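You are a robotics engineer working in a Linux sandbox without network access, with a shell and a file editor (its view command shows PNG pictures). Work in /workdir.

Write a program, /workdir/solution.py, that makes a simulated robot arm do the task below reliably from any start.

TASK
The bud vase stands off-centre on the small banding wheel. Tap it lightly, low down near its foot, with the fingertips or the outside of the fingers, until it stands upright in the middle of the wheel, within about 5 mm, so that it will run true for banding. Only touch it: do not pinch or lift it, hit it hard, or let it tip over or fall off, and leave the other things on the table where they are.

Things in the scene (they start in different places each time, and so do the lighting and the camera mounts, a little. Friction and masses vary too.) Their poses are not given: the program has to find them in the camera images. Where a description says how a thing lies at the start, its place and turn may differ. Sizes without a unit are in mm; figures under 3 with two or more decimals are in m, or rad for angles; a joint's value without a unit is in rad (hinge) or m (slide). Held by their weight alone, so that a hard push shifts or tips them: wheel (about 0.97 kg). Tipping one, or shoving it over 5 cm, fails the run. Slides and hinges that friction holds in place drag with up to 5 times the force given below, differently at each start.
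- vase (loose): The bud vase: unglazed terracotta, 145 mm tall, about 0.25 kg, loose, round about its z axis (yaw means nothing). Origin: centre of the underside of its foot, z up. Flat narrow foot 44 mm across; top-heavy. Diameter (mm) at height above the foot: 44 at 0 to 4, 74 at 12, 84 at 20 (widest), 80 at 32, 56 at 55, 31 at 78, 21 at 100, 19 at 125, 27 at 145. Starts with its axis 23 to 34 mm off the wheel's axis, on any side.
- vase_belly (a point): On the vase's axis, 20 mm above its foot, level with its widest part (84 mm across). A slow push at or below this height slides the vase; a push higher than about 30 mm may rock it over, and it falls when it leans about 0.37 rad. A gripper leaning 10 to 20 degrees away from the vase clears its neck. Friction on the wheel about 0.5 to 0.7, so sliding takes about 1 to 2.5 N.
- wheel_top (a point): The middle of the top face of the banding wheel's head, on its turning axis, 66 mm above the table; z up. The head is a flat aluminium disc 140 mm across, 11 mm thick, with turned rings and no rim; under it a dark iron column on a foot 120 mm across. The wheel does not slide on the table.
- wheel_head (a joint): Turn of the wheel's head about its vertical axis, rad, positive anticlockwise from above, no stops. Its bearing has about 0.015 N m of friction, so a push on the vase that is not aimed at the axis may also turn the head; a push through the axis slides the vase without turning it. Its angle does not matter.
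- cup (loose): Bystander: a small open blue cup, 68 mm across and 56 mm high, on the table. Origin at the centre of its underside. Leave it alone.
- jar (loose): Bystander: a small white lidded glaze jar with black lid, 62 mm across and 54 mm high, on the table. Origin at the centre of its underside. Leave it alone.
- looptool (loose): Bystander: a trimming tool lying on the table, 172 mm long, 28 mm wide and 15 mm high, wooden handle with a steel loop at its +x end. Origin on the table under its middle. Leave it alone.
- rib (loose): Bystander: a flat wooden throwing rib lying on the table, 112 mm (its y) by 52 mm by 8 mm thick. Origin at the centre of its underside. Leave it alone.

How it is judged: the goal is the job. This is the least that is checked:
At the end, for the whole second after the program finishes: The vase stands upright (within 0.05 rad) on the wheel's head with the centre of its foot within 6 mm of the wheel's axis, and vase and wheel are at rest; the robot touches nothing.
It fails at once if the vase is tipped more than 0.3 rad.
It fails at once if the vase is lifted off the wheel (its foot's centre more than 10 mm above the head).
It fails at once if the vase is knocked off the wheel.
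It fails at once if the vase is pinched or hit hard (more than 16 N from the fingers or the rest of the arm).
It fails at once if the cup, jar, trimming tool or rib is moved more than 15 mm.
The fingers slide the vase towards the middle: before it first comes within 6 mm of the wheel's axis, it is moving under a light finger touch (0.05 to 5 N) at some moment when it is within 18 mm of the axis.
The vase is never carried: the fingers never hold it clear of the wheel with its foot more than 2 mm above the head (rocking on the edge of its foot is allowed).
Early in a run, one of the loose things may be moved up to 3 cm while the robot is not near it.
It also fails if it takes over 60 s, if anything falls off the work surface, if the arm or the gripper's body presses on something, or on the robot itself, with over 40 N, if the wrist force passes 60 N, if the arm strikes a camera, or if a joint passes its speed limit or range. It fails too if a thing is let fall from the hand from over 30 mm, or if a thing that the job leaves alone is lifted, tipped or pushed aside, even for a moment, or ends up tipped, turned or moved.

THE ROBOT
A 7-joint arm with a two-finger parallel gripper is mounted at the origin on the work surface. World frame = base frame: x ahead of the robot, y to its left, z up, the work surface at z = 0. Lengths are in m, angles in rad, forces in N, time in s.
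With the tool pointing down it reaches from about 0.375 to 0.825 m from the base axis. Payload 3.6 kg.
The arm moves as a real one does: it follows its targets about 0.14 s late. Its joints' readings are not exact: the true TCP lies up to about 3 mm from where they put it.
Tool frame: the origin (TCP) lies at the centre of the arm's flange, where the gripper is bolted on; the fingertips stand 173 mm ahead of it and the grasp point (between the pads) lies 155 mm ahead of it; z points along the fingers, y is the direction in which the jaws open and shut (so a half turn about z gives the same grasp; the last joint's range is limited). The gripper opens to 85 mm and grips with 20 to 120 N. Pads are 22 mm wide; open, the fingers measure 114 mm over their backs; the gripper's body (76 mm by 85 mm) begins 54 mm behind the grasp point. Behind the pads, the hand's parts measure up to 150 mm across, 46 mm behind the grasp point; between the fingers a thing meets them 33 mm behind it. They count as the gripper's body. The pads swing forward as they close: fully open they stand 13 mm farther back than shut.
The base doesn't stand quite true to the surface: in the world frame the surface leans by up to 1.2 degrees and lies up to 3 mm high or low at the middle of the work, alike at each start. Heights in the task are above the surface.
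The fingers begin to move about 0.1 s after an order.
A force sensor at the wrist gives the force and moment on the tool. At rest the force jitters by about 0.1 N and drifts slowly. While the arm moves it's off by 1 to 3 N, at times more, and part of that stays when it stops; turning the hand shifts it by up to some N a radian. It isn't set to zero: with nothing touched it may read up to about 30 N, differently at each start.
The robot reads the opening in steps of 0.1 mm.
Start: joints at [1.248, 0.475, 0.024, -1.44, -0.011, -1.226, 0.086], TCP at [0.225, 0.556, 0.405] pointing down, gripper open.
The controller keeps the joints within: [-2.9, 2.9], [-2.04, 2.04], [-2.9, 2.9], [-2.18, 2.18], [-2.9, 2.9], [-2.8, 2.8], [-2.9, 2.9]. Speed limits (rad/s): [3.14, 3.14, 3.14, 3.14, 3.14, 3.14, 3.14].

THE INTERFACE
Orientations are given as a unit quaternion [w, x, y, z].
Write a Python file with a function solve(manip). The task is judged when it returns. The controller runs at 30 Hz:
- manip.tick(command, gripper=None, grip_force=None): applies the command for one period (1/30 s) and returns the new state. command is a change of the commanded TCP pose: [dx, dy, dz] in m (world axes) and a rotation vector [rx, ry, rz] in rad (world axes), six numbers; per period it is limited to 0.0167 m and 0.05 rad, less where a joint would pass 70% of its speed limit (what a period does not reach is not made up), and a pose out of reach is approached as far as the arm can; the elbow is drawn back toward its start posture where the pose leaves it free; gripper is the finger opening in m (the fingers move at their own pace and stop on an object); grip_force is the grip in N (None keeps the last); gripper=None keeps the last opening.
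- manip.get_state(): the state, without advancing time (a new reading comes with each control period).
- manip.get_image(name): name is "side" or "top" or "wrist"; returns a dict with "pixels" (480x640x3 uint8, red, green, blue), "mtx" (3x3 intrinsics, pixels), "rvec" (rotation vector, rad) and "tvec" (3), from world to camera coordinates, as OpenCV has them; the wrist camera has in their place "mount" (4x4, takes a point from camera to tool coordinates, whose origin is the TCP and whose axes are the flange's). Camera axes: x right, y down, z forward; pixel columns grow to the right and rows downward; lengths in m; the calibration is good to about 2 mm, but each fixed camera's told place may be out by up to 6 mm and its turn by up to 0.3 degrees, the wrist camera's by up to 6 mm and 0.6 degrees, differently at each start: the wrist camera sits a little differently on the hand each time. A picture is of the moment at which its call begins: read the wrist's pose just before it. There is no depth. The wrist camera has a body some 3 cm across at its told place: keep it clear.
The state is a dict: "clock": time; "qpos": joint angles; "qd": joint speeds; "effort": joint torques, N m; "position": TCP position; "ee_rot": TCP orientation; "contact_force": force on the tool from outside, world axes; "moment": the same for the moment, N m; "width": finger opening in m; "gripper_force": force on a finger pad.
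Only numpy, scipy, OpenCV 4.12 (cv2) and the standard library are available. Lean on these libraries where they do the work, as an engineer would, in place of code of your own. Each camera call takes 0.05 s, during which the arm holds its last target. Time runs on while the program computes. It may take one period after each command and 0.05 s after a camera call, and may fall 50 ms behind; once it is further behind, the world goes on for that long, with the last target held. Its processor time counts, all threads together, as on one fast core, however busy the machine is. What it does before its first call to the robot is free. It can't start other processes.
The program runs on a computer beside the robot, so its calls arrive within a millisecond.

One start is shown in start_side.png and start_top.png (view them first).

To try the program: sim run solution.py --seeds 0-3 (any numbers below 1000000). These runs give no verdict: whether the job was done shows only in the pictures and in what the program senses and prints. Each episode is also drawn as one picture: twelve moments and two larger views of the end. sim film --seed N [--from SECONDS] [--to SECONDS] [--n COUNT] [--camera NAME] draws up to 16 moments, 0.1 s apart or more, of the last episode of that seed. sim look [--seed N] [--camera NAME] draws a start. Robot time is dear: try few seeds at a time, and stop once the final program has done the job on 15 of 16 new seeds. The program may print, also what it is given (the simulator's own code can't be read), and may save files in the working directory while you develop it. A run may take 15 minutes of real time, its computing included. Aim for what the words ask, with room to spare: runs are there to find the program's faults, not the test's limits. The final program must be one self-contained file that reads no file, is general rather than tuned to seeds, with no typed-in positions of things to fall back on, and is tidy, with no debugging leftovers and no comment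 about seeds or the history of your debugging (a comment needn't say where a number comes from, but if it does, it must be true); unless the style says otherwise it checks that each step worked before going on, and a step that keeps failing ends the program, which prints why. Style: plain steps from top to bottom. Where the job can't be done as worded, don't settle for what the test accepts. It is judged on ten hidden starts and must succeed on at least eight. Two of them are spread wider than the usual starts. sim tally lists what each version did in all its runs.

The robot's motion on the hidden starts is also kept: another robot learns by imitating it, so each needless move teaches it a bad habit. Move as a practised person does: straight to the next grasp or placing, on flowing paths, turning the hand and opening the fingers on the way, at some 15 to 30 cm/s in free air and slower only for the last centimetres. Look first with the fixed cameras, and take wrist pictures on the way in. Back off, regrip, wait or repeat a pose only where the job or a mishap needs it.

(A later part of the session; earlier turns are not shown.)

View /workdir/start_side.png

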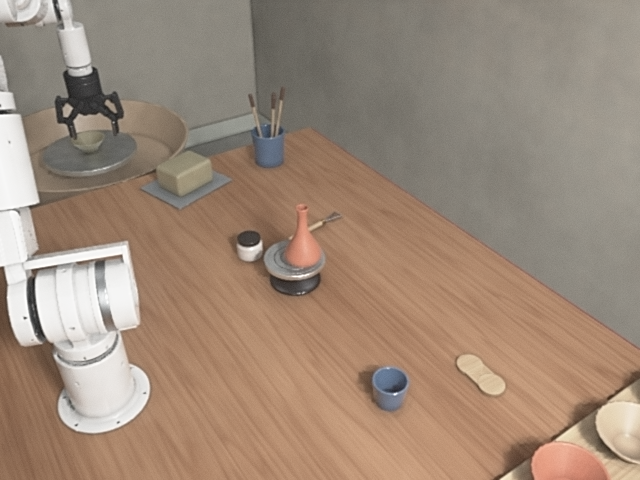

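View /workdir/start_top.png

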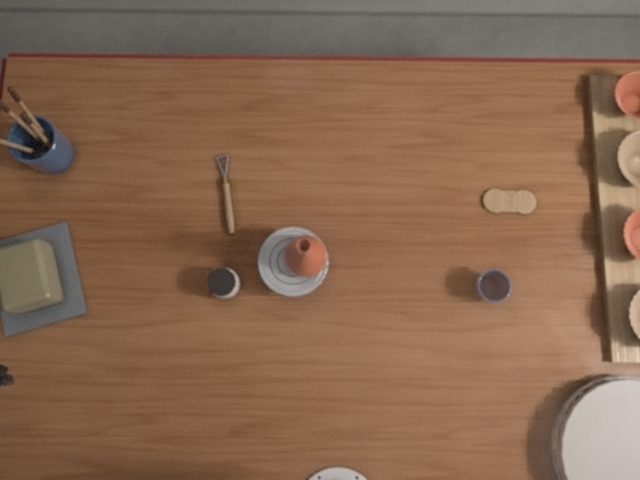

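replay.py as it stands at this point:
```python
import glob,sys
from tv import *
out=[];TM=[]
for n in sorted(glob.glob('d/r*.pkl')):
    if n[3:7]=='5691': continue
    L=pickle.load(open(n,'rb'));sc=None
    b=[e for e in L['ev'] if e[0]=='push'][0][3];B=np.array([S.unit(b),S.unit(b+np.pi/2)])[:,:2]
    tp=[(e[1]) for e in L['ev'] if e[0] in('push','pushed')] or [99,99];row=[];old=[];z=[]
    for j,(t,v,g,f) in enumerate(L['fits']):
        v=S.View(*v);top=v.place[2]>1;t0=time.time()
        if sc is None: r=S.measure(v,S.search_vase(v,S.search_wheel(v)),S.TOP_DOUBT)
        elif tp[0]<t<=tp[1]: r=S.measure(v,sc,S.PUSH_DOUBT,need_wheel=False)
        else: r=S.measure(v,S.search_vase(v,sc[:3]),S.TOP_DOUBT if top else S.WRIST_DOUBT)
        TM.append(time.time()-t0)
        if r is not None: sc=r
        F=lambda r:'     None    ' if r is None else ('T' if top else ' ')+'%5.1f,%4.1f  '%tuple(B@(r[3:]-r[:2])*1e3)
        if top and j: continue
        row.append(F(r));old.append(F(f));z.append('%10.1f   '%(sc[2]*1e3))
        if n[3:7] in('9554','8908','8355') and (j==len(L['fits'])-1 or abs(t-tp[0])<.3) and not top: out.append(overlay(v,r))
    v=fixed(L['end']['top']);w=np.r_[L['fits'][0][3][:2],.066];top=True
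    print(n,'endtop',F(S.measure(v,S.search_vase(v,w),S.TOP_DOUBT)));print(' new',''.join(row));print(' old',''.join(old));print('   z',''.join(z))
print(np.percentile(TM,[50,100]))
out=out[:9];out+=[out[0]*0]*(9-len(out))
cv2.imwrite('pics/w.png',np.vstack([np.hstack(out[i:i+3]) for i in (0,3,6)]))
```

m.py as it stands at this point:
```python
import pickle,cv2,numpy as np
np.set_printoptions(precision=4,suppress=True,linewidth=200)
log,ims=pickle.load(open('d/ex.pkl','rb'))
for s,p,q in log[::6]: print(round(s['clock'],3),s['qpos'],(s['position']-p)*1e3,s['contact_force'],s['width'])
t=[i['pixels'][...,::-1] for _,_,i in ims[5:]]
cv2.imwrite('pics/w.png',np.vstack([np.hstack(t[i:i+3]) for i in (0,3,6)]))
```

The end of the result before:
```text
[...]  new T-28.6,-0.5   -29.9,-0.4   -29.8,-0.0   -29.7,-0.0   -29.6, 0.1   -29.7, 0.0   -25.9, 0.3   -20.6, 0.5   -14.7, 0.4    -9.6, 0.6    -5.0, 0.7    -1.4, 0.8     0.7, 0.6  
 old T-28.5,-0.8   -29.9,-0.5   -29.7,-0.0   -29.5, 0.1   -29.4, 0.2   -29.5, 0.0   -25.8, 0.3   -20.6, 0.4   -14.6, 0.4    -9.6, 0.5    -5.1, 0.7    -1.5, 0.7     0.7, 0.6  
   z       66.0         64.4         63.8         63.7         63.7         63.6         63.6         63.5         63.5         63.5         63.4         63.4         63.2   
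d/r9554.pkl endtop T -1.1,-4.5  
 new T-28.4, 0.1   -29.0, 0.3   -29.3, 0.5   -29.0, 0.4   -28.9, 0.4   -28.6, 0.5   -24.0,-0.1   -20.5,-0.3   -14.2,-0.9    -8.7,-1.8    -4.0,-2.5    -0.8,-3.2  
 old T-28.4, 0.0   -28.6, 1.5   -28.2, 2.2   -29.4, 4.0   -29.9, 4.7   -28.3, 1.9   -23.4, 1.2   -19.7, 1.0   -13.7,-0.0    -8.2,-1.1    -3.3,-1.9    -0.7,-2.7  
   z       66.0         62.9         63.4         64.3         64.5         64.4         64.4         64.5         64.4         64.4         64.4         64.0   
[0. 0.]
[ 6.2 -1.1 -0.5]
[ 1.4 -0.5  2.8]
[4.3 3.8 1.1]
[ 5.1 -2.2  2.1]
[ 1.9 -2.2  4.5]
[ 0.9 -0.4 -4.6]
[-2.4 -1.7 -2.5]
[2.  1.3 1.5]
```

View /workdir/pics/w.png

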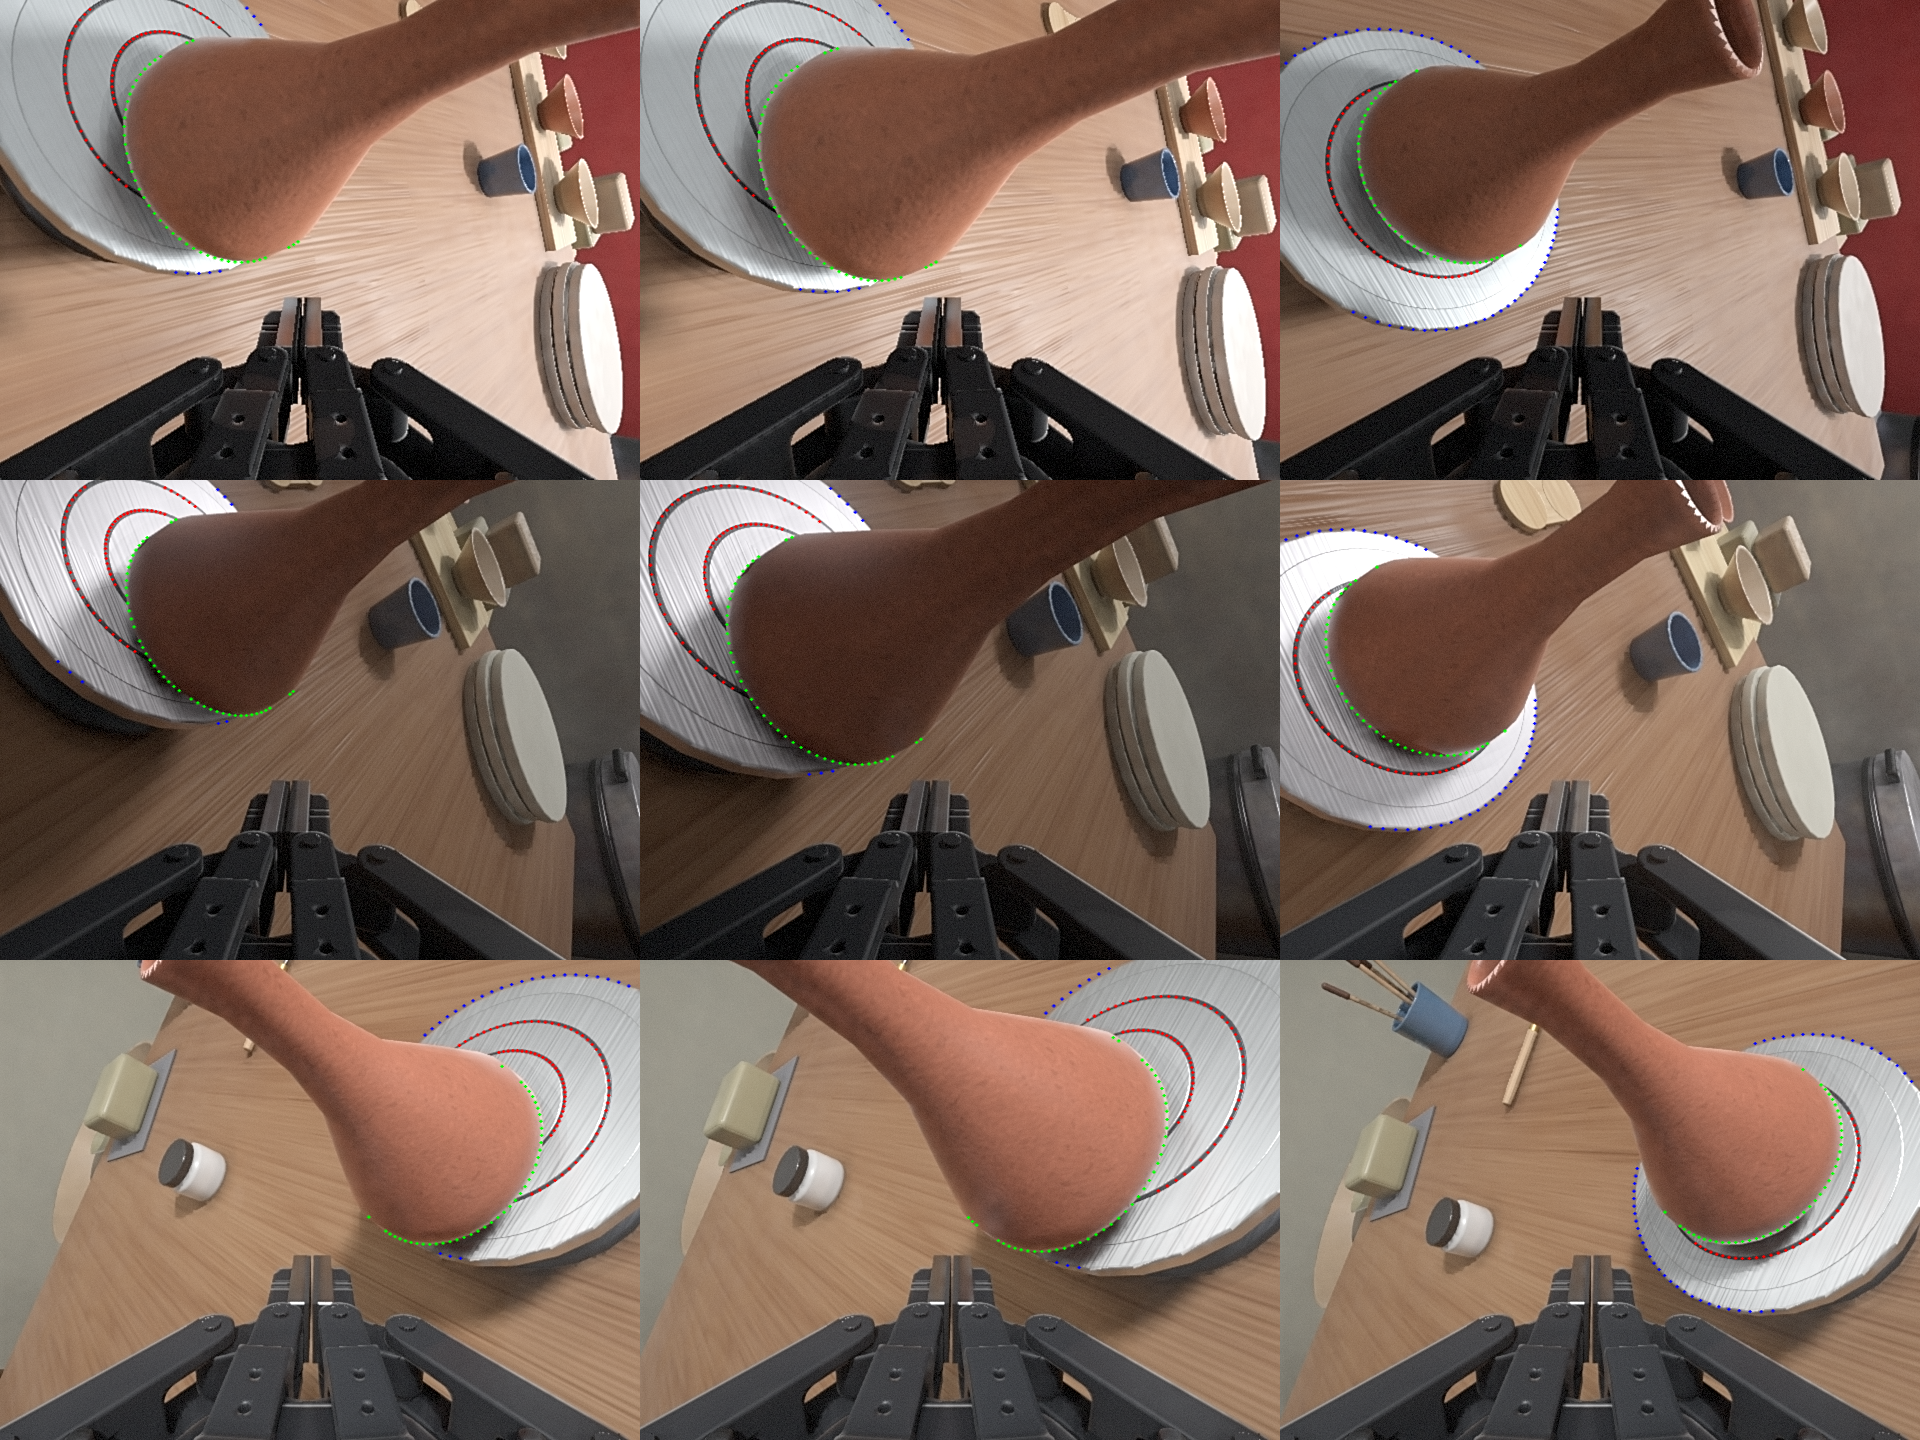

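```bash
cd /workdir; sed -i 's/print(np.percentile(TM,\[50,100\]))/print("ms",1e3*np.percentile(TM,[50,100]))/' replay.py; OMP_NUM_THREADS=1 python3 replay.py | tail -1; awk 'length>110{print FILENAME": "FNR": "length}' solution.py; cat solution.py
```

```text
ms [16.1 37.4]
solution.py: 247: 112
"""Centre the bud vase on the banding wheel with a light push of the shut fingertips.

A hand pose is [x, y, z, heading, lean, roll]: the place of the shut fingertips, the bearing of
the hand's camera side, the hand's lean back from that bearing, and its lean to the side.
A scene is [wheel x, wheel y, wheel z, vase x, vase y], wheel z being the top of its head.
"""
import itertools
from typing import NamedTuple

import cv2
import numpy as np
from scipy.interpolate import BPoly, make_interp_spline
from scipy.ndimage import gaussian_filter1d
from scipy.optimize import least_squares
from scipy.spatial.transform import Rotation

# The vase and the wheel.
VASE_Z = np.array([0, 4, 12, 20, 32, 55, 78, 100, 125, 145]) / 1000
VASE_R = np.array([44, 44, 74, 84, 80, 56, 31, 21, 19, 27]) / 2000
BELLY_Z, BELLY_R = 0.020, 0.042
WHEEL_Z, WHEEL_R = 0.066, 0.070
RING_R = (0.0316, 0.0466)                  # the two dark turned rings
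SHEEN = 0.8                                # pixels of the vase's edge that look pale, not red

# The robot.
PERIOD, PICTURE_TIME, LAG = 1 / 30, 0.05, 0.14
TIP_SHUT, TIP_OPEN = 0.173, 0.160          # fingertips ahead of the flange
PAD_HALF_WIDTH, PAD_THICKNESS = 0.011, 0.008
SHOULDER = np.array([0, 0.015, 0.248])     # the point that the arm's reach is centred on
WRIST_TO_TIP = 0.316
REACH = (0.445, 0.84)                      # easy distances from shoulder to wrist
MIN_RADIUS = 0.36                          # from the base axis to the wrist
WRIST_SPEED_BY_RADIUS = ([0.2, 0.45], [0.08, 0.38])
MAX_TWIST = 2.5                            # of the hand, from facing away from the base

# How freely a picture may change each figure of the scene.
TOP_DOUBT = np.array([10, 10, 0.1, 10, 10]) / 1000
WRIST_DOUBT = np.array([5, 5, 1, 10, 10]) / 1000
PUSH_DOUBT = np.array([0.5, 0.5, 0.5, 10, 10]) / 1000

# The job.
FREE_SPEED, TURN_SPEED, PUSH_SPEED = 0.27, 1.25, 0.03
SPEED_UP_TIME, SLOW_DOWN_TIME = 0.6, 1.1
BEND_ACCELERATION, PUSH_BRAKING = 0.8, 0.06
PLAIN_STANCE = np.array([0, 0.4, 0])        # square to the push, leaning away from the vase
STAND_OFF = 0.012                          # gap to the vase at which the slow push begins
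DIP = 0.004                                # how far the arm overshoots at the end of a descent
TIP_HEIGHT = 0.010                         # lowest corner of the fingers above the wheel
FORCE_LIMIT = 8.0
CENTRED = 0.004
TRIES = 4


class Failure(Exception):
    """A step that cannot be made to work."""


def unit(angle):
    return np.stack([np.cos(angle), np.sin(angle), np.zeros_like(angle)], axis=-1)


def wrap(angle):
    return (angle + np.pi) % (2 * np.pi) - np.pi


def vase_foot(scene):
    return scene[[3, 4, 2]]


def off_centre(scene):
    return np.linalg.norm(scene[3:] - scene[:2])


def bearing_to_middle(scene, near=0.0):
    """The bearing from the vase to the wheel's axis, within half a turn of `near`."""
    return near + wrap(np.arctan2(scene[1] - scene[4], scene[0] - scene[3]) - near)


def gap_to_vase(points):
    """Rough distance to the vase from points given relative to its foot."""
    height = points[..., 2]
    beside = np.hypot(points[..., 0], points[..., 1]) - np.interp(height, VASE_Z, VASE_R)
    return np.hypot(np.maximum(beside, 0), np.maximum(height - VASE_Z[-1], 0))


# ---------------------------------------------------------------- seeing

class View(NamedTuple):
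    """A picture and its camera: intrinsics, axes (as columns) and place."""
    pixels: np.ndarray
    mtx: np.ndarray
    axes: np.ndarray
    place: np.ndarray

    def project(self, points):
        rays = (points - self.place) @ self.axes @ self.mtx.T
        return rays[..., :2] / rays[..., 2:]

    def colours(self, at):
        return cv2.remap(self.pixels, at.astype(np.float32), None, cv2.INTER_LINEAR).astype(np.float32)

    def shows(self, points, margin):
        size = np.array(self.pixels.shape[1::-1])
        at = self.project(points)
        return np.all((at > margin) & (at < size - margin), axis=-1)


def redness(colours):
    """About 0 on the wheel, 0.15 on the table and 0.25 on the vase, in light or in shadow."""
    return (colours[..., 0] - colours[..., 1]) / (colours[..., 0] + colours[..., 1] + 1)


def plan_view(view, centre, half_size, cell):
    """The redness of a level square about a point, and the place of each of its cells."""
    steps = np.arange(-half_size, half_size + cell / 2, cell)
    places = centre + np.stack(np.meshgrid(steps, steps, [0.0]), axis=-1)[:, :, 0]
    return redness(view.colours(view.project(places))), places


def ring_mean(image, inner, outer, cell):
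    """The mean of a plan view over a ring about each of its cells."""
    steps = np.arange(-round(outer / cell), round(outer / cell) + 1) * cell
    radius = np.hypot(*np.meshgrid(steps, steps))
    ring = ((radius >= inner) & (radius <= outer)).astype(np.float32)
    return cv2.filter2D(image, -1, ring / ring.sum())


def search_wheel(view):
    """The grey disc of the wheel's size on the table ahead of the robot."""
    cell = 0.003
    red, places = plan_view(view, np.array([0.55, 0, WHEEL_Z]), 0.36, cell)
    grey = (red < 0.5 * np.median(red)).astype(np.float32)
    score = (ring_mean(grey, 0.7 * WHEEL_R, WHEEL_R, cell)
             - ring_mean(grey, WHEEL_R + cell, 1.3 * WHEEL_R, cell))
    if score.max() < 0.4:
        raise Failure("the wheel is not to be seen from above")
    return places[np.unravel_index(score.argmax(), score.shape)]


def search_vase(view, wheel):
    """The scene with the vase put at the red disc of its size over the wheel."""
    cell = 0.002
    red, places = plan_view(view, wheel + [0, 0, BELLY_Z], 0.12, cell)
    red = np.clip(red, 0, 0.3)
    score = ring_mean(red, 0, BELLY_R, cell) - 0.5 * ring_mean(red, BELLY_R, BELLY_R + 0.008, cell)
    score[np.linalg.norm(places[..., :2] - wheel[:2], axis=-1) > 0.058] = -1
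    return np.r_[wheel, places[np.unravel_index(score.argmax(), score.shape)][:2]]


def find_edges(view, points, tangents, reach, strength):
    """Search across an outline, `reach` pixels each way, for where an edge is strongest.

    The search runs towards the right of each tangent as the picture shows it. Returns the edge
    pixels, the search directions, and the colours just before, on and just after each edge.
    """
    at = view.project(points)
    along = view.project(points + 0.001 * tangents) - at
    across = np.c_[-along[:, 1], along[:, 0]] / np.linalg.norm(along, axis=1, keepdims=True)
    steps = np.arange(-reach - 4, reach + 4.25, 0.5)
    colours = view.colours(at[:, None] + steps[:, None] * across[:, None])
    score = strength(colours)
    rows, best = np.arange(len(points)), 8 + score[:, 8:-8].argmax(axis=1)
    before, peak, after = (score[rows, best + k] for k in (-1, 0, 1))
    shift = np.clip(0.25 * (after - before) / np.maximum(2 * peak - before - after, 1e-9), -0.5, 0.5)
    edges = at + (steps[best] + shift)[:, None] * across
    return edges, across, *(colours[rows, best + k] for k in (-7, 0, 7))


def turns_redder(colours):
    return gaussian_filter1d(colours[..., 0] - colours[..., 1], 2, axis=1, order=1)


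def turns_brighter(colours):
    return gaussian_filter1d(colours[..., 0], 2, axis=1, order=1)


def dark_line(colours):
    return gaussian_filter1d(colours[..., 0], 3, axis=1, order=2)


def fit_to_edges(view, points, motion, edges, across, pull, doubt):
    """The change that lays points on their edges, and the pixel misses that are left.

    `motion` (point, xyz, unknown) tells how the unknowns move the points. The change is drawn
    towards `pull`, loosely where `doubt` is large.
    """
    def misses(change):
        return np.sum((view.project(points + motion @ change) - edges) * across, axis=1)

    fit = least_squares(lambda change: np.r_[misses(change), (change - pull) / doubt],
                        np.zeros(len(pull)), loss="soft_l1", f_scale=0.7, x_scale=0.001, max_nfev=8)
    return fit.x, misses(fit.x)


def outlines(view, scene):
    """Points on the visible parts of the wheel's rim, its turned rings and the vase's belly.

    Returns them with their tangents, which have the redder side on their right in the picture,
    and the part that each belongs to.
    """
    angles = np.radians(np.arange(0, 360, 4))
    out, round_about = unit(angles), unit(angles + np.pi / 2)
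    foot = vase_foot(scene)

    circles = scene[:3] + np.array([WHEEL_R, *RING_R])[:, None, None] * out
    sight = (view.place - circles) / (view.place[2] - scene[2])
    rays = circles + np.linspace(0, VASE_Z[-1], 30)[:, None, None, None] * sight
    visible = gap_to_vase(rays - foot).min(axis=0) > 0.003
    # Where the head's side shows as a thin strip, its upper and lower edges can't be told apart.
    side = np.sum(sight[0] * out, axis=1)
    visible[0] &= (side < 0.15) | (side > 0.5)

    eye = view.place - foot
    below = VASE_Z < eye[2] - 0.01
    grazed = ((VASE_R[below] - (out @ eye)[:, None]) / (eye[2] - VASE_Z[below])).argmax(axis=1)
    belly = foot + VASE_R[grazed, None] * out + VASE_Z[grazed, None] * [0, 0, 1]

    points = np.vstack([*circles, belly])
    tangents = np.vstack([round_about, round_about, round_about, -round_about])
    parts = np.repeat(["rim", "ring", "ring", "vase"], len(angles))
    keep = np.r_[visible.ravel(), VASE_Z[grazed] < 0.04] & view.shows(points, 5)
    return points[keep], tangents[keep], parts[keep]


def match_outlines(view, points, tangents, parts, reach):
    """The edge found for each outline point, its search direction, and whether it looks right."""
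    edges, across, paler, _, redder = find_edges(view, points, tangents, reach, turns_redder)
    edges[parts == "vase"] -= SHEEN * across[parts == "vase"]
    good = ((redness(redder) - redness(paler) > 0.04) & (paler[:, 1] > 0.45 * redder[:, 1])
            & ((parts == "vase") | (redness(paler) < 0.5 * redness(redder))))

    lines, _, before, middle, after = find_edges(view, points, tangents, reach, dark_line)
    on_ring = parts == "ring"
    edges[on_ring] = lines[on_ring]
    good[on_ring] = (middle[:, 1] < 0.75 * np.minimum(before[:, 1], after[:, 1]))[on_ring]
    return edges, across, good


def measure(view, guess, doubt, need_wheel=True):
    """Fit the scene to a picture, starting from a guess. None if the picture doesn't bear it out."""
    pixels_per_m = view.mtx[0, 0] / np.linalg.norm(view.place - guess[:3])
    scene = guess
    for reach in (0.012, 0.005, 0.003, 0.002):
        points, tangents, parts = outlines(view, scene)
        if len(points) < 20:
            return None
        edges, across, good = match_outlines(view, points, tangents, parts, max(2, round(reach * pixels_per_m)))
        if reach > np.ptp(RING_R) / 2:
            good &= parts != "ring"
        motion = np.where((parts == "vase")[:, None, None], np.eye(5)[[3, 4, 2]], np.eye(5)[:3])
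        change, misses = fit_to_edges(
            view, points[good], motion[good], edges[good], across[good], guess - scene, doubt)
        scene = scene + change

    fitted = parts[good][np.abs(misses) < max(1, 0.001 * pixels_per_m)]
    rim, rings, vase = (np.sum(fitted == part) >= max(6, 0.45 * np.sum(parts == part))
                        for part in ("rim", "ring", "vase"))
    return scene if vase and (rim or rings or not need_wheel) else None


def true_mount(picture, opening):
    """Correct the told place of the wrist camera by the open fingertips in its picture."""
    corners = np.array([[PAD_HALF_WIDTH, opening / 2 + PAD_THICKNESS, TIP_OPEN - 0.008],
                        [PAD_HALF_WIDTH, opening / 2 + PAD_THICKNESS, TIP_OPEN],
                        [PAD_HALF_WIDTH, opening / 2, TIP_OPEN],
                        [-PAD_HALF_WIDTH, opening / 2, TIP_OPEN],
                        [-PAD_HALF_WIDTH, opening / 2, TIP_OPEN - 0.020]])
    sides = np.diff(corners, axis=0)
    points = (corners[:-1, None] + np.linspace(0.25, 0.75, 8)[:, None] * sides[:, None]).reshape(-1, 3)
    tangents = np.repeat(sides / np.linalg.norm(sides, axis=1, keepdims=True), 8, axis=0)
    points = np.vstack([points, points * [1, -1, 1]])
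    tangents = np.vstack([tangents, tangents * [-1, 1, -1]])
    motion = np.broadcast_to(-np.eye(3), (len(points), 3, 3))

    told = np.asarray(picture["mount"])
    mount = told.copy()
    for reach in (22, 12, 5, 3):
        view = View(picture["pixels"], np.asarray(picture["mtx"]), mount[:3, :3], mount[:3, 3])
        edges, across, *_ = find_edges(view, points, tangents, reach, turns_brighter)
        change, misses = fit_to_edges(view, points, motion, edges, across, (told - mount)[:3, 3], 0.005)
        mount[:3, 3] += change
    if np.median(np.abs(misses)) > 1.5 or np.abs(mount - told).max() > 0.010:
        print("The fingertips are unclear in the wrist picture: keeping the camera's told place.")
        return told
    return mount


# ---------------------------------------------------------------- planning

def hand_axes(angles):
    """The tool's rotation for [heading, lean, roll]."""
    return Rotation.from_euler("ZYX", angles * np.array([1, -1, 1]) + [0, 0, np.pi])


def hull_points(sections, spacing, per_side):
    """Points on a square-cut shape given by rows of (behind the tips, half x, half y), in mm."""
    behind, half_x, half_y = np.array(sections).T / 1000
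    steps = np.linspace(-1, 1, per_side)
    return np.array([[x * np.interp(b, behind, half_x), y * np.interp(b, behind, half_y), -b]
                     for b in np.arange(behind[0], behind[-1] + 1e-6, spacing)
                     for x in steps for y in steps if max(abs(x), abs(y)) == 1])


PADS = hull_points([(0, 11, 8), (36, 11, 8)], 0.001, 17)
LINKS_AND_BODY = np.vstack([hull_points([(40, 20, 20), (51, 20, 32), (90, 14, 64)], 0.010, 3),
                            hull_points([(72, 38, 43), (232, 45, 45)], 0.020, 5),
                            hull_points([(122, 20, 20), (162, 20, 20)], 0.020, 3) + [0.079, 0.006, 0]])
HAND = np.vstack([hull_points([(0, 11, 8), (36, 11, 15)], 0.012, 3), LINKS_AND_BODY])


def first_touch(points):
    """How far along x a set of points has gone into a vase at the origin, and which touches first."""
    radius = np.interp(points[:, 2], VASE_Z, VASE_R)
    depth = points[:, 0] + radius - points[:, 1] ** 2 / (2 * radius)
    return depth.max(), points[depth.argmax()]


def list_stances():
    """The hand poses for a push along x on a vase at the origin.

    In each, only the fingertips touch. They touch the belly on the vase's centre line, so that it
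    slides straight, and still do so if the hand is a little high or low.
    """
    stances = []
    for angles in itertools.product(range(-50, 51, 10), range(0, 31, 5), range(-60, 61, 5)):
        angles = np.radians(angles)
        axes = hand_axes(angles)
        pads = axes.apply(PADS)
        tip = np.array([0, 0, TIP_HEIGHT - pads[:, 2].min()])
        lead = pads[:, 0] + np.interp(pads[:, 2] + tip[2], VASE_Z, VASE_R)
        tip[1] = -np.average(pads[:, 1], weights=np.exp((lead - lead.max()) / 0.0002))
        tip[0] = -first_touch(tip + pads)[0]
        touches = np.array([first_touch(tip + pads + [0, 0, error])[1] for error in (0, -0.002, 0.002)])
        rest = tip + axes.apply(LINKS_AND_BODY)
        if (np.abs(touches[:, 1]).max() < 0.0022 and touches[0, 2] < BELLY_Z + 0.004
                and np.linalg.norm(touches[0] - tip) < 0.02
                and gap_to_vase(rest).min() > 0.015 and rest[:, 2].min() > 0.006):
            stances.append(np.r_[tip, angles])
    return np.array(stances)


STANCES = list_stances()


def touch_pose(stance, scene, bearing):
    """The hand pose in which a stance touches the vase, for a push along a bearing."""
    tip = vase_foot(scene) + Rotation.from_euler("z", bearing).apply(stance[..., :3])
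    return np.concatenate([tip, stance[..., 3:] + [bearing, 0, 0]], axis=-1)


def ready_pose(stance, scene, bearing):
    """The hand pose in which the slow push begins."""
    return touch_pose(stance + [-STAND_OFF, 0, DIP, 0, 0, 0], scene, bearing)


def wrist_from_shoulder(poses):
    return poses[:, :3] - hand_axes(poses[:, 3:]).apply([0, 0, WRIST_TO_TIP]) - SHOULDER


def overreach(poses):
    """How far each pose would take the wrist out of its easy range."""
    wrist = wrist_from_shoulder(poses)
    reach, radius = np.linalg.norm(wrist, axis=1), np.linalg.norm(wrist[:, :2], axis=1)
    return np.abs(reach - np.clip(reach, *REACH)) + np.maximum(MIN_RADIUS - radius, 0)


def choose_stance(scene, pose):
    """The plainest stance that the arm reaches with ease, and the bearing of its push."""
    choices = []
    for bearing in bearing_to_middle(scene) + np.array([-2, 0, 2]) * np.pi:
        poses = ready_pose(STANCES, scene, bearing)
        wrist = wrist_from_shoulder(poses)
        twist = np.abs(poses[:, 3] - np.arctan2(wrist[:, 1], wrist[:, 0]))
        cost = (np.sum(((STANCES[:, 3:] - PLAIN_STANCE) / [0.3, 0.3, 0.6]) ** 2, axis=1)
                + ((poses[:, 3] - pose[3]) / 1.5) ** 2
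                + (overreach(poses) / 0.008) ** 2
                + (np.maximum(twist - MAX_TWIST, 0) / 0.03) ** 2)
        choices.append((cost.min(), STANCES[cost.argmin()], bearing))
    return min(choices, key=lambda choice: choice[0])[1:]


def curve(corners, count):
    """Poses along the Bezier curve that a list of poses spans."""
    return BPoly(np.array(corners)[:, None], [0, 1])(np.linspace(0, 1, count))


def time_at_full_pace(steps):
    """How long changes of pose take at the free speeds of travel and of turning."""
    travel, turn = np.linalg.norm(steps[..., :3], axis=-1), np.linalg.norm(steps[..., 3:], axis=-1)
    return ((travel / FREE_SPEED) ** 4 + (turn / TURN_SPEED) ** 4) ** 0.25


def timed(corners, start_rate, end_speed):
    """A curve as a function of time, speeding up and slowing down evenly, and its duration."""
    poses = curve(corners, 150)
    steps = time_at_full_pace(np.diff(poses, axis=0))
    done = np.cumsum(steps) - steps / 2

    # Go slower in tight bends, and where the wrist is near the base and the joints must turn fast.
    velocity = np.diff(poses[:, :3], axis=0) / steps[:, None]
    bend = np.linalg.norm(np.gradient(velocity, done, axis=0), axis=1)
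    wrist = wrist_from_shoulder(poses)
    wrist_speed = np.linalg.norm(np.diff(wrist, axis=0), axis=1) / steps
    allowed = np.interp(np.linalg.norm(wrist[1:, :2], axis=1), *WRIST_SPEED_BY_RADIUS)
    limit = 1 / np.max([np.ones_like(bend), bend / BEND_ACCELERATION, (wrist_speed / allowed) ** 2], axis=0)

    # The square of the pace may change only so fast towards and away from each limit.
    limit = np.r_[time_at_full_pace(start_rate) ** 2, limit, (end_speed / FREE_SPEED) ** 2]
    ahead = np.r_[0, done, steps.sum()] - done[:, None]
    pace = np.sqrt(np.min(limit + 2 * np.maximum(ahead / SLOW_DOWN_TIME, -ahead / SPEED_UP_TIME), axis=1))
    times = np.r_[0, np.cumsum(steps / pace)]
    return make_interp_spline(times, poses, k=1), times[-1]


def plan_approach(pose, rate, scene, goal, bearing):
    """The shortest easy arc to the start of the push that keeps the hand clear of the vase."""
    forward, left, up = np.pad([unit(bearing), unit(bearing + np.pi / 2), [0, 0, 1]], [(0, 0), (0, 3)])
    along_hand = np.r_[hand_axes(goal[3:]).apply([0, 0, -1]), 0, 0, 0]
    options = []
    for rise, (back, aside), lift_off in itertools.product(
            (0.03, 0.10, 0.17, 0.24), ((0, 0), (0.08, 0), (0.06, 0.15), (0.06, -0.15)), (False, True)):
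        above = goal + 0.06 * along_hand + rise * up - back * forward + aside * left
        halfway = (pose + above) / 2
        halfway[2] = max(halfway[2], above[2])
        lifted = [np.r_[pose[:2], halfway[2], pose[3], 0, 0], np.r_[halfway[:4], 0, 0]]
        corners = [pose, pose + 0.5 * rate, *(lifted if lift_off else [halfway]), above,
                   goal + 0.03 * along_hand + 0.3 * (rise * up - back * forward), goal - 0.01 * forward, goal]
        poses = curve(corners, 30)
        length = np.linalg.norm(np.diff(poses[:, :3], axis=0), axis=1).sum()
        options.append((length + 5 * overreach(poses).max(), corners, poses))

    for _, corners, poses in sorted(options, key=lambda option: option[0]):
        hand = poses[:, None, :3] + HAND @ hand_axes(poses[:, 3:]).inv().as_matrix()
        from_ends = np.linalg.norm(poses[:, None, :3] - [pose[:3], goal[:3]], axis=2).min(axis=1)
        room = np.minimum(0.006 + 0.15 * from_ends, 0.035)
        if np.all(gap_to_vase(hand - vase_foot(scene)).min(axis=1) > room):
            return timed(corners, rate, PUSH_SPEED)
    raise Failure("there is no clear way to the side of the vase")


# ---------------------------------------------------------------- moving

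class Robot:
    """Leads the arm through hand poses and takes its pictures."""

    def __init__(self, manip):
        self.manip = manip
        self.state = manip.get_state()
        self.mount = None
        self.sent = self.flange()
        heading, pitch, roll = self.sent[1].as_euler("ZYX")
        self.pose = np.r_[self.tip(), heading, -pitch, wrap(roll - np.pi)]
        self.history = [np.r_[self.state["clock"], self.pose]]
        self.trim = np.zeros(6)

    def flange(self):
        return np.array(self.state["position"]), Rotation.from_quat(np.roll(self.state["ee_rot"], -1))

    def tip(self):
        place, axes = self.flange()
        return place + axes.apply([0, 0, TIP_SHUT])

    def go(self, pose):
        """Command a hand pose for one period, and trim away what the arm has failed to follow."""
        axes = Rotation.from_rotvec(self.trim[3:]) * hand_axes(pose[3:])
        shift = pose[:3] + self.trim[:3] - axes.apply([0, 0, TIP_SHUT]) - self.sent[0]
        turn = (axes * self.sent[1].inv()).as_rotvec()
        share = 1 / max(1, np.linalg.norm(shift) / 0.0166, np.linalg.norm(turn) / 0.0499)
        self.state = self.manip.tick(share * np.r_[shift, turn], gripper=0.001, grip_force=20)
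        self.sent = self.sent[0] + share * shift, Rotation.from_rotvec(share * turn) * self.sent[1]
        self.pose = pose

        # The arm's lag varies, so compare it with the nearest of the poses that could be due.
        self.history = self.history[-9:] + [np.r_[self.state["clock"], pose]]
        times, *past = np.transpose(self.history)
        moments = self.state["clock"] - LAG + np.linspace(-0.03, 0.03, 13)
        due = np.transpose([np.interp(moments, times, values) for values in past])
        due = due[np.linalg.norm(due[:, :3] - self.tip(), axis=1).argmin()]
        miss = np.r_[due[:3] - self.tip(), (hand_axes(due[3:]) * self.flange()[1].inv()).as_rotvec()]
        self.trim = np.clip(self.trim + 0.06 * miss, -0.03, 0.03)

    def calibrate_wrist_camera(self):
        self.mount = true_mount(self.manip.get_image("wrist"), self.state["width"])

    def wrist_camera(self):
        """The axes and the place of the wrist camera."""
        place, axes = self.flange()
        return axes.as_matrix() @ self.mount[:3, :3], place + axes.apply(self.mount[:3, 3])

    def faces(self, point):
        """Whether a point lies well inside the wrist camera's picture, clear of the fingers."""
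        axes, place = self.wrist_camera()
        right, down, ahead = (point - place) @ axes
        return abs(right) < 0.6 * ahead and -0.55 * ahead < down < 0.1 * ahead

    def wrist_view(self):
        self.state = self.manip.get_state()
        camera = self.wrist_camera()
        picture = self.manip.get_image("wrist")
        return View(picture["pixels"], np.asarray(picture["mtx"]), *camera)

    def top_view(self):
        picture = self.manip.get_image("top")
        axes = Rotation.from_rotvec(np.ravel(picture["rvec"])).as_matrix().T
        return View(picture["pixels"], np.asarray(picture["mtx"]), axes, -axes @ np.ravel(picture["tvec"]))


def look_from_above(robot):
    """Find the wheel and the vase with the fixed camera."""
    for _ in range(TRIES):
        view = robot.top_view()
        scene = measure(view, search_vase(view, search_wheel(view)), TOP_DOUBT)
        if scene is not None:
            return scene
    raise Failure("the vase is not to be seen on the wheel")


def fly(robot, scene, stance, bearing, rate):
    """Follow an arc to the start of the push, correcting its end by pictures taken on the way.

    Returns the latest scene, the hand's last rate of motion, and whether it is ready to push:
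    it is not if the vase has been moved meanwhile, or if the wrist camera never saw it.
    """
    planned_offset = scene[3:] - scene[:2]
    goal = aim = ready_pose(stance, scene, bearing)
    path, duration = plan_approach(robot.pose, rate, scene, goal, bearing)
    correction = eased = np.zeros(6)
    time = looked = 0.0
    seen = False
    while time < duration:
        distance = np.linalg.norm(robot.tip() - scene[:3])
        by_wrist = distance < 0.30 and robot.faces(scene[:3]) and time - looked > 0.3
        by_top = distance > 0.25 and time - looked > 0.8

        # The arm's target stands still during a picture: make up half of that before, half after.
        time += PERIOD + (by_wrist or by_top) * PICTURE_TIME / 2
        eased = eased + 0.25 * (aim - goal - eased)
        correction = correction + 0.25 * (eased - correction)
        robot.go(path(min(time, duration)) + correction)
        if not (by_wrist or by_top):
            continue
        time = looked = time + PICTURE_TIME / 2
        view, doubt = (robot.wrist_view(), WRIST_DOUBT) if by_wrist else (robot.top_view(), TOP_DOUBT)
        found = measure(view, search_vase(view, scene[:3]), doubt)
        if found is None:
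            continue

        scene, seen = found, by_wrist
        if np.linalg.norm(scene[3:] - scene[:2] - planned_offset) > 0.005:
            return scene, path(min(time, duration), 1), False
        aim = ready_pose(stance, scene, bearing_to_middle(scene, bearing))
    return scene, np.zeros(6), seen


def approach(robot, scene):
    """Swing in behind the vase, planning anew if need be. Returns the scene, stance and bearing."""
    rate = np.zeros(6)
    for _ in range(TRIES):
        stance, bearing = choose_stance(scene, robot.pose)
        scene, rate, ready = fly(robot, scene, stance, bearing, rate)
        if ready:
            return scene, stance, bearing
    raise Failure("the wrist camera gets no steady sight of the vase")


def push(robot, scene, stance, bearing):
    """Slide the vase until the wrist camera shows it at the wheel's axis. Returns the last scene."""
    rest_force, tip = np.array(robot.state["contact_force"]), robot.tip()
    speed, gap, blind = PUSH_SPEED, STAND_OFF, 0
    for _ in range(25):
        # The aim is settled before the touch: a finger that steers in contact drags the vase aside.
        if gap > 0.006:
            bearing = bearing_to_middle(scene, bearing)
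        forward = unit(bearing)

        # The fingers go as far as the vase still has to, plus any clear gap between them and it.
        touching = touch_pose(stance, scene, bearing)
        gap = (touching[:3] - tip) @ forward
        to_go = (scene[:3] - vase_foot(scene)) @ forward
        end = touching[:3] + (to_go - min(gap, 0.002)) * forward
        for _ in range(5):
            error = end - robot.pose[:3]
            ahead = max(error @ forward, 0)
            if ahead < 0.0005 and gap < 0.002:
                return scene
            speed = min(speed + 0.005, PUSH_SPEED, np.sqrt(2 * PUSH_BRAKING * ahead))
            step = speed * PERIOD * forward + 0.15 * (error - (error @ forward) * forward)
            robot.go(robot.pose + np.r_[step, 0.15 * (touching[3:] - robot.pose[3:])])
            if np.linalg.norm(robot.state["contact_force"] - rest_force) > FORCE_LIMIT:
                print("The push met too much force.")
                return scene

        found = measure(robot.wrist_view(), scene, PUSH_DOUBT, need_wheel=False)
        if found is not None:
            scene, tip, blind = found, robot.tip(), 0
        elif (blind := blind + 1) == 3:
            print("The wrist camera lost the vase during the push.")
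            break
    return scene


def withdraw(robot, bearing):
    """Draw the fingers back from the vase, then up."""
    back, up, still = -np.r_[unit(bearing), 0, 0, 0], np.eye(6)[2], np.zeros(6)
    start = robot.pose
    path, duration = timed([start, start + 0.02 * back, start + 0.02 * back + 0.04 * up], still, 0)
    for time in np.arange(PERIOD, duration + LAG, PERIOD):
        robot.go(path(min(time, duration)))


def check(robot, scene):
    """Measure where the vase stands, now that nothing touches it."""
    for take_view, doubt in ((robot.wrist_view, WRIST_DOUBT), (robot.top_view, TOP_DOUBT)):
        view = take_view()
        found = measure(view, search_vase(view, scene[:3]), doubt)
        if found is not None:
            return found
    raise Failure("the vase is no longer to be seen upright on the wheel")


def solve(manip):
    robot = Robot(manip)
    try:
        # 1. Find the wheel and the vase from above, and the wrist camera's true place on the hand.
        scene = look_from_above(robot)
        robot.calibrate_wrist_camera()

        for _ in range(TRIES):
            # 2. Bring the shut fingertips low behind the vase, on the side away from the axis.
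            scene, stance, bearing = approach(robot, scene)

            # 3. Slide the vase to the middle.
            scene = push(robot, scene, stance, bearing)

            # 4. Take the fingers away and check.
            withdraw(robot, bearing)
            scene = check(robot, scene)
            print(f"The vase stands {1000 * off_centre(scene):.1f} mm from the wheel's axis.")
            if off_centre(scene) < CENTRED:
                return
        raise Failure(f"the vase is still off centre after {TRIES} pushes")
    except Failure as failure:
        print(f"Stopped: {failure}.")
```

```bash
cd /workdir; python3 - <<'E'
s=open('solution.py').read()
def rep(a,b):
    global s
    assert s.count(a)==1,a
    s=s.replace(a,b)
rep("if ahead < 0.0005 and gap < 0.002:","if ahead < 0.0005 and min(gap, to_go) < 0.001:")
rep("""        edges, across, good = match_outlines(view, points, tangents, parts, max(2, round(reach * pixels_per_m)))
        if reach > np.ptp(RING_R) / 2:
""","""        reach_in_pixels = max(2, round(reach * pixels_per_m))
        edges, across, good = match_outlines(view, points, tangents, parts, reach_in_pixels)
        if reach > np.ptp(RING_R) / 2:     # so wide a search could take one ring for the other
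""")
rep("PADS = hull_points(","# The shut hand about its fingertips: pads, finger links, body and wrist camera.\nPADS = hull_points(")
rep("0.4, 0])        # square","0.4, 0])       # square")
rep("FORCE_LIMIT = 8.0\nCENTRED = 0.004\n","FORCE_LIMIT = 8.0                          # a change of wrist force that ends a push\nCENTRED = 0.004                            # the job is done within this distance of the axis\n")
rep("    eye = view.place - foot\n","    # On each side of the vase, the outline is at the height that a line of sight just grazes.\n    eye = view.place - foot\n")
open('solution.py','w').write(s)
E
cat > ends.py <<'E'
import sys,re,cv2,numpy as np
t=[]
for s,f in re.findall(r'seed (\d+) drawn, picture: (\S+)',open(sys.argv[1]).read()):
    im=cv2.imread(f)[675:];im=cv2.resize(im,None,fx=.75,fy=.75,interpolation=cv2.INTER_AREA);cv2.putText(im,s,(5,45),0,.9,(0,255,255),2);t.append(im)
t+=[t[0]*0]*(len(t)%2);cv2.imwrite('pics/w.png',np.vstack([np.hstack(t[i:i+2]) for i in range(0,len(t),2)]))
E
sim run solution.py --seeds 200-207 --film | tee a.txt | grep -v drawn; python3 ends.py a.txt
```

View /workdir/pics/w.png

```text
seed 200: ran (7.57 s)
  peaks (forces smoothed over 0.04 s; joint_speed as a share of its limit): {'wrist_N': 1.51, 'joint_speed': 0.4}
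  printed:
    The vase stands 1.2 mm from the wheel's axis.
seed 201: ran (8.57 s)
  peaks (forces smoothed over 0.04 s; joint_speed as a share of its limit): {'wrist_N': 1.46, 'joint_speed': 0.24}
  printed:
    The vase stands 0.5 mm from the wheel's axis.
seed 202: ran (8.13 s)
  peaks (forces smoothed over 0.04 s; joint_speed as a share of its limit): {'wrist_N': 1.65, 'joint_speed': 0.29}
  printed:
    The vase stands 1.3 mm from the wheel's axis.
seed 203: ran (7.8 s)
  peaks (forces smoothed over 0.04 s; joint_speed as a share of its limit): {'wrist_N': 2.06, 'joint_speed': 0.41}
  printed:
    The vase stands 3.4 mm from the wheel's axis.
seed 204: ran (7.62 s)
  peaks (forces smoothed over 0.04 s; joint_speed as a share of its limit): {'wrist_N': 1.57, 'joint_speed': 0.34}
  printed:
    The vase stands 0.9 mm from the wheel's axis.
seed 205: ran (8.73 s)
  peaks (forces smoothed over 0.04 s; joint_speed as a share of its limit): {'wrist_N': 2.14, 'joint_speed': 0.36}
  printed:
    The vase stands 1.7 mm from the wheel's axis.
seed 206: ran (8.15 s)
  peaks (forces smoothed over 0.04 s; joint_speed as a share of its limit): {'wrist_N': 1.84, 'joint_speed': 0.42}
  printed:
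    The vase stands 3.4 mm from the wheel's axis.
seed 207: ran (8.35 s)
  peaks (forces smoothed over 0.04 s; joint_speed as a share of its limit): {'wrist_N': 2.37, 'joint_speed': 0.29}
  printed:
    The vase stands 1.1 mm from the wheel's axis.
8 run
```

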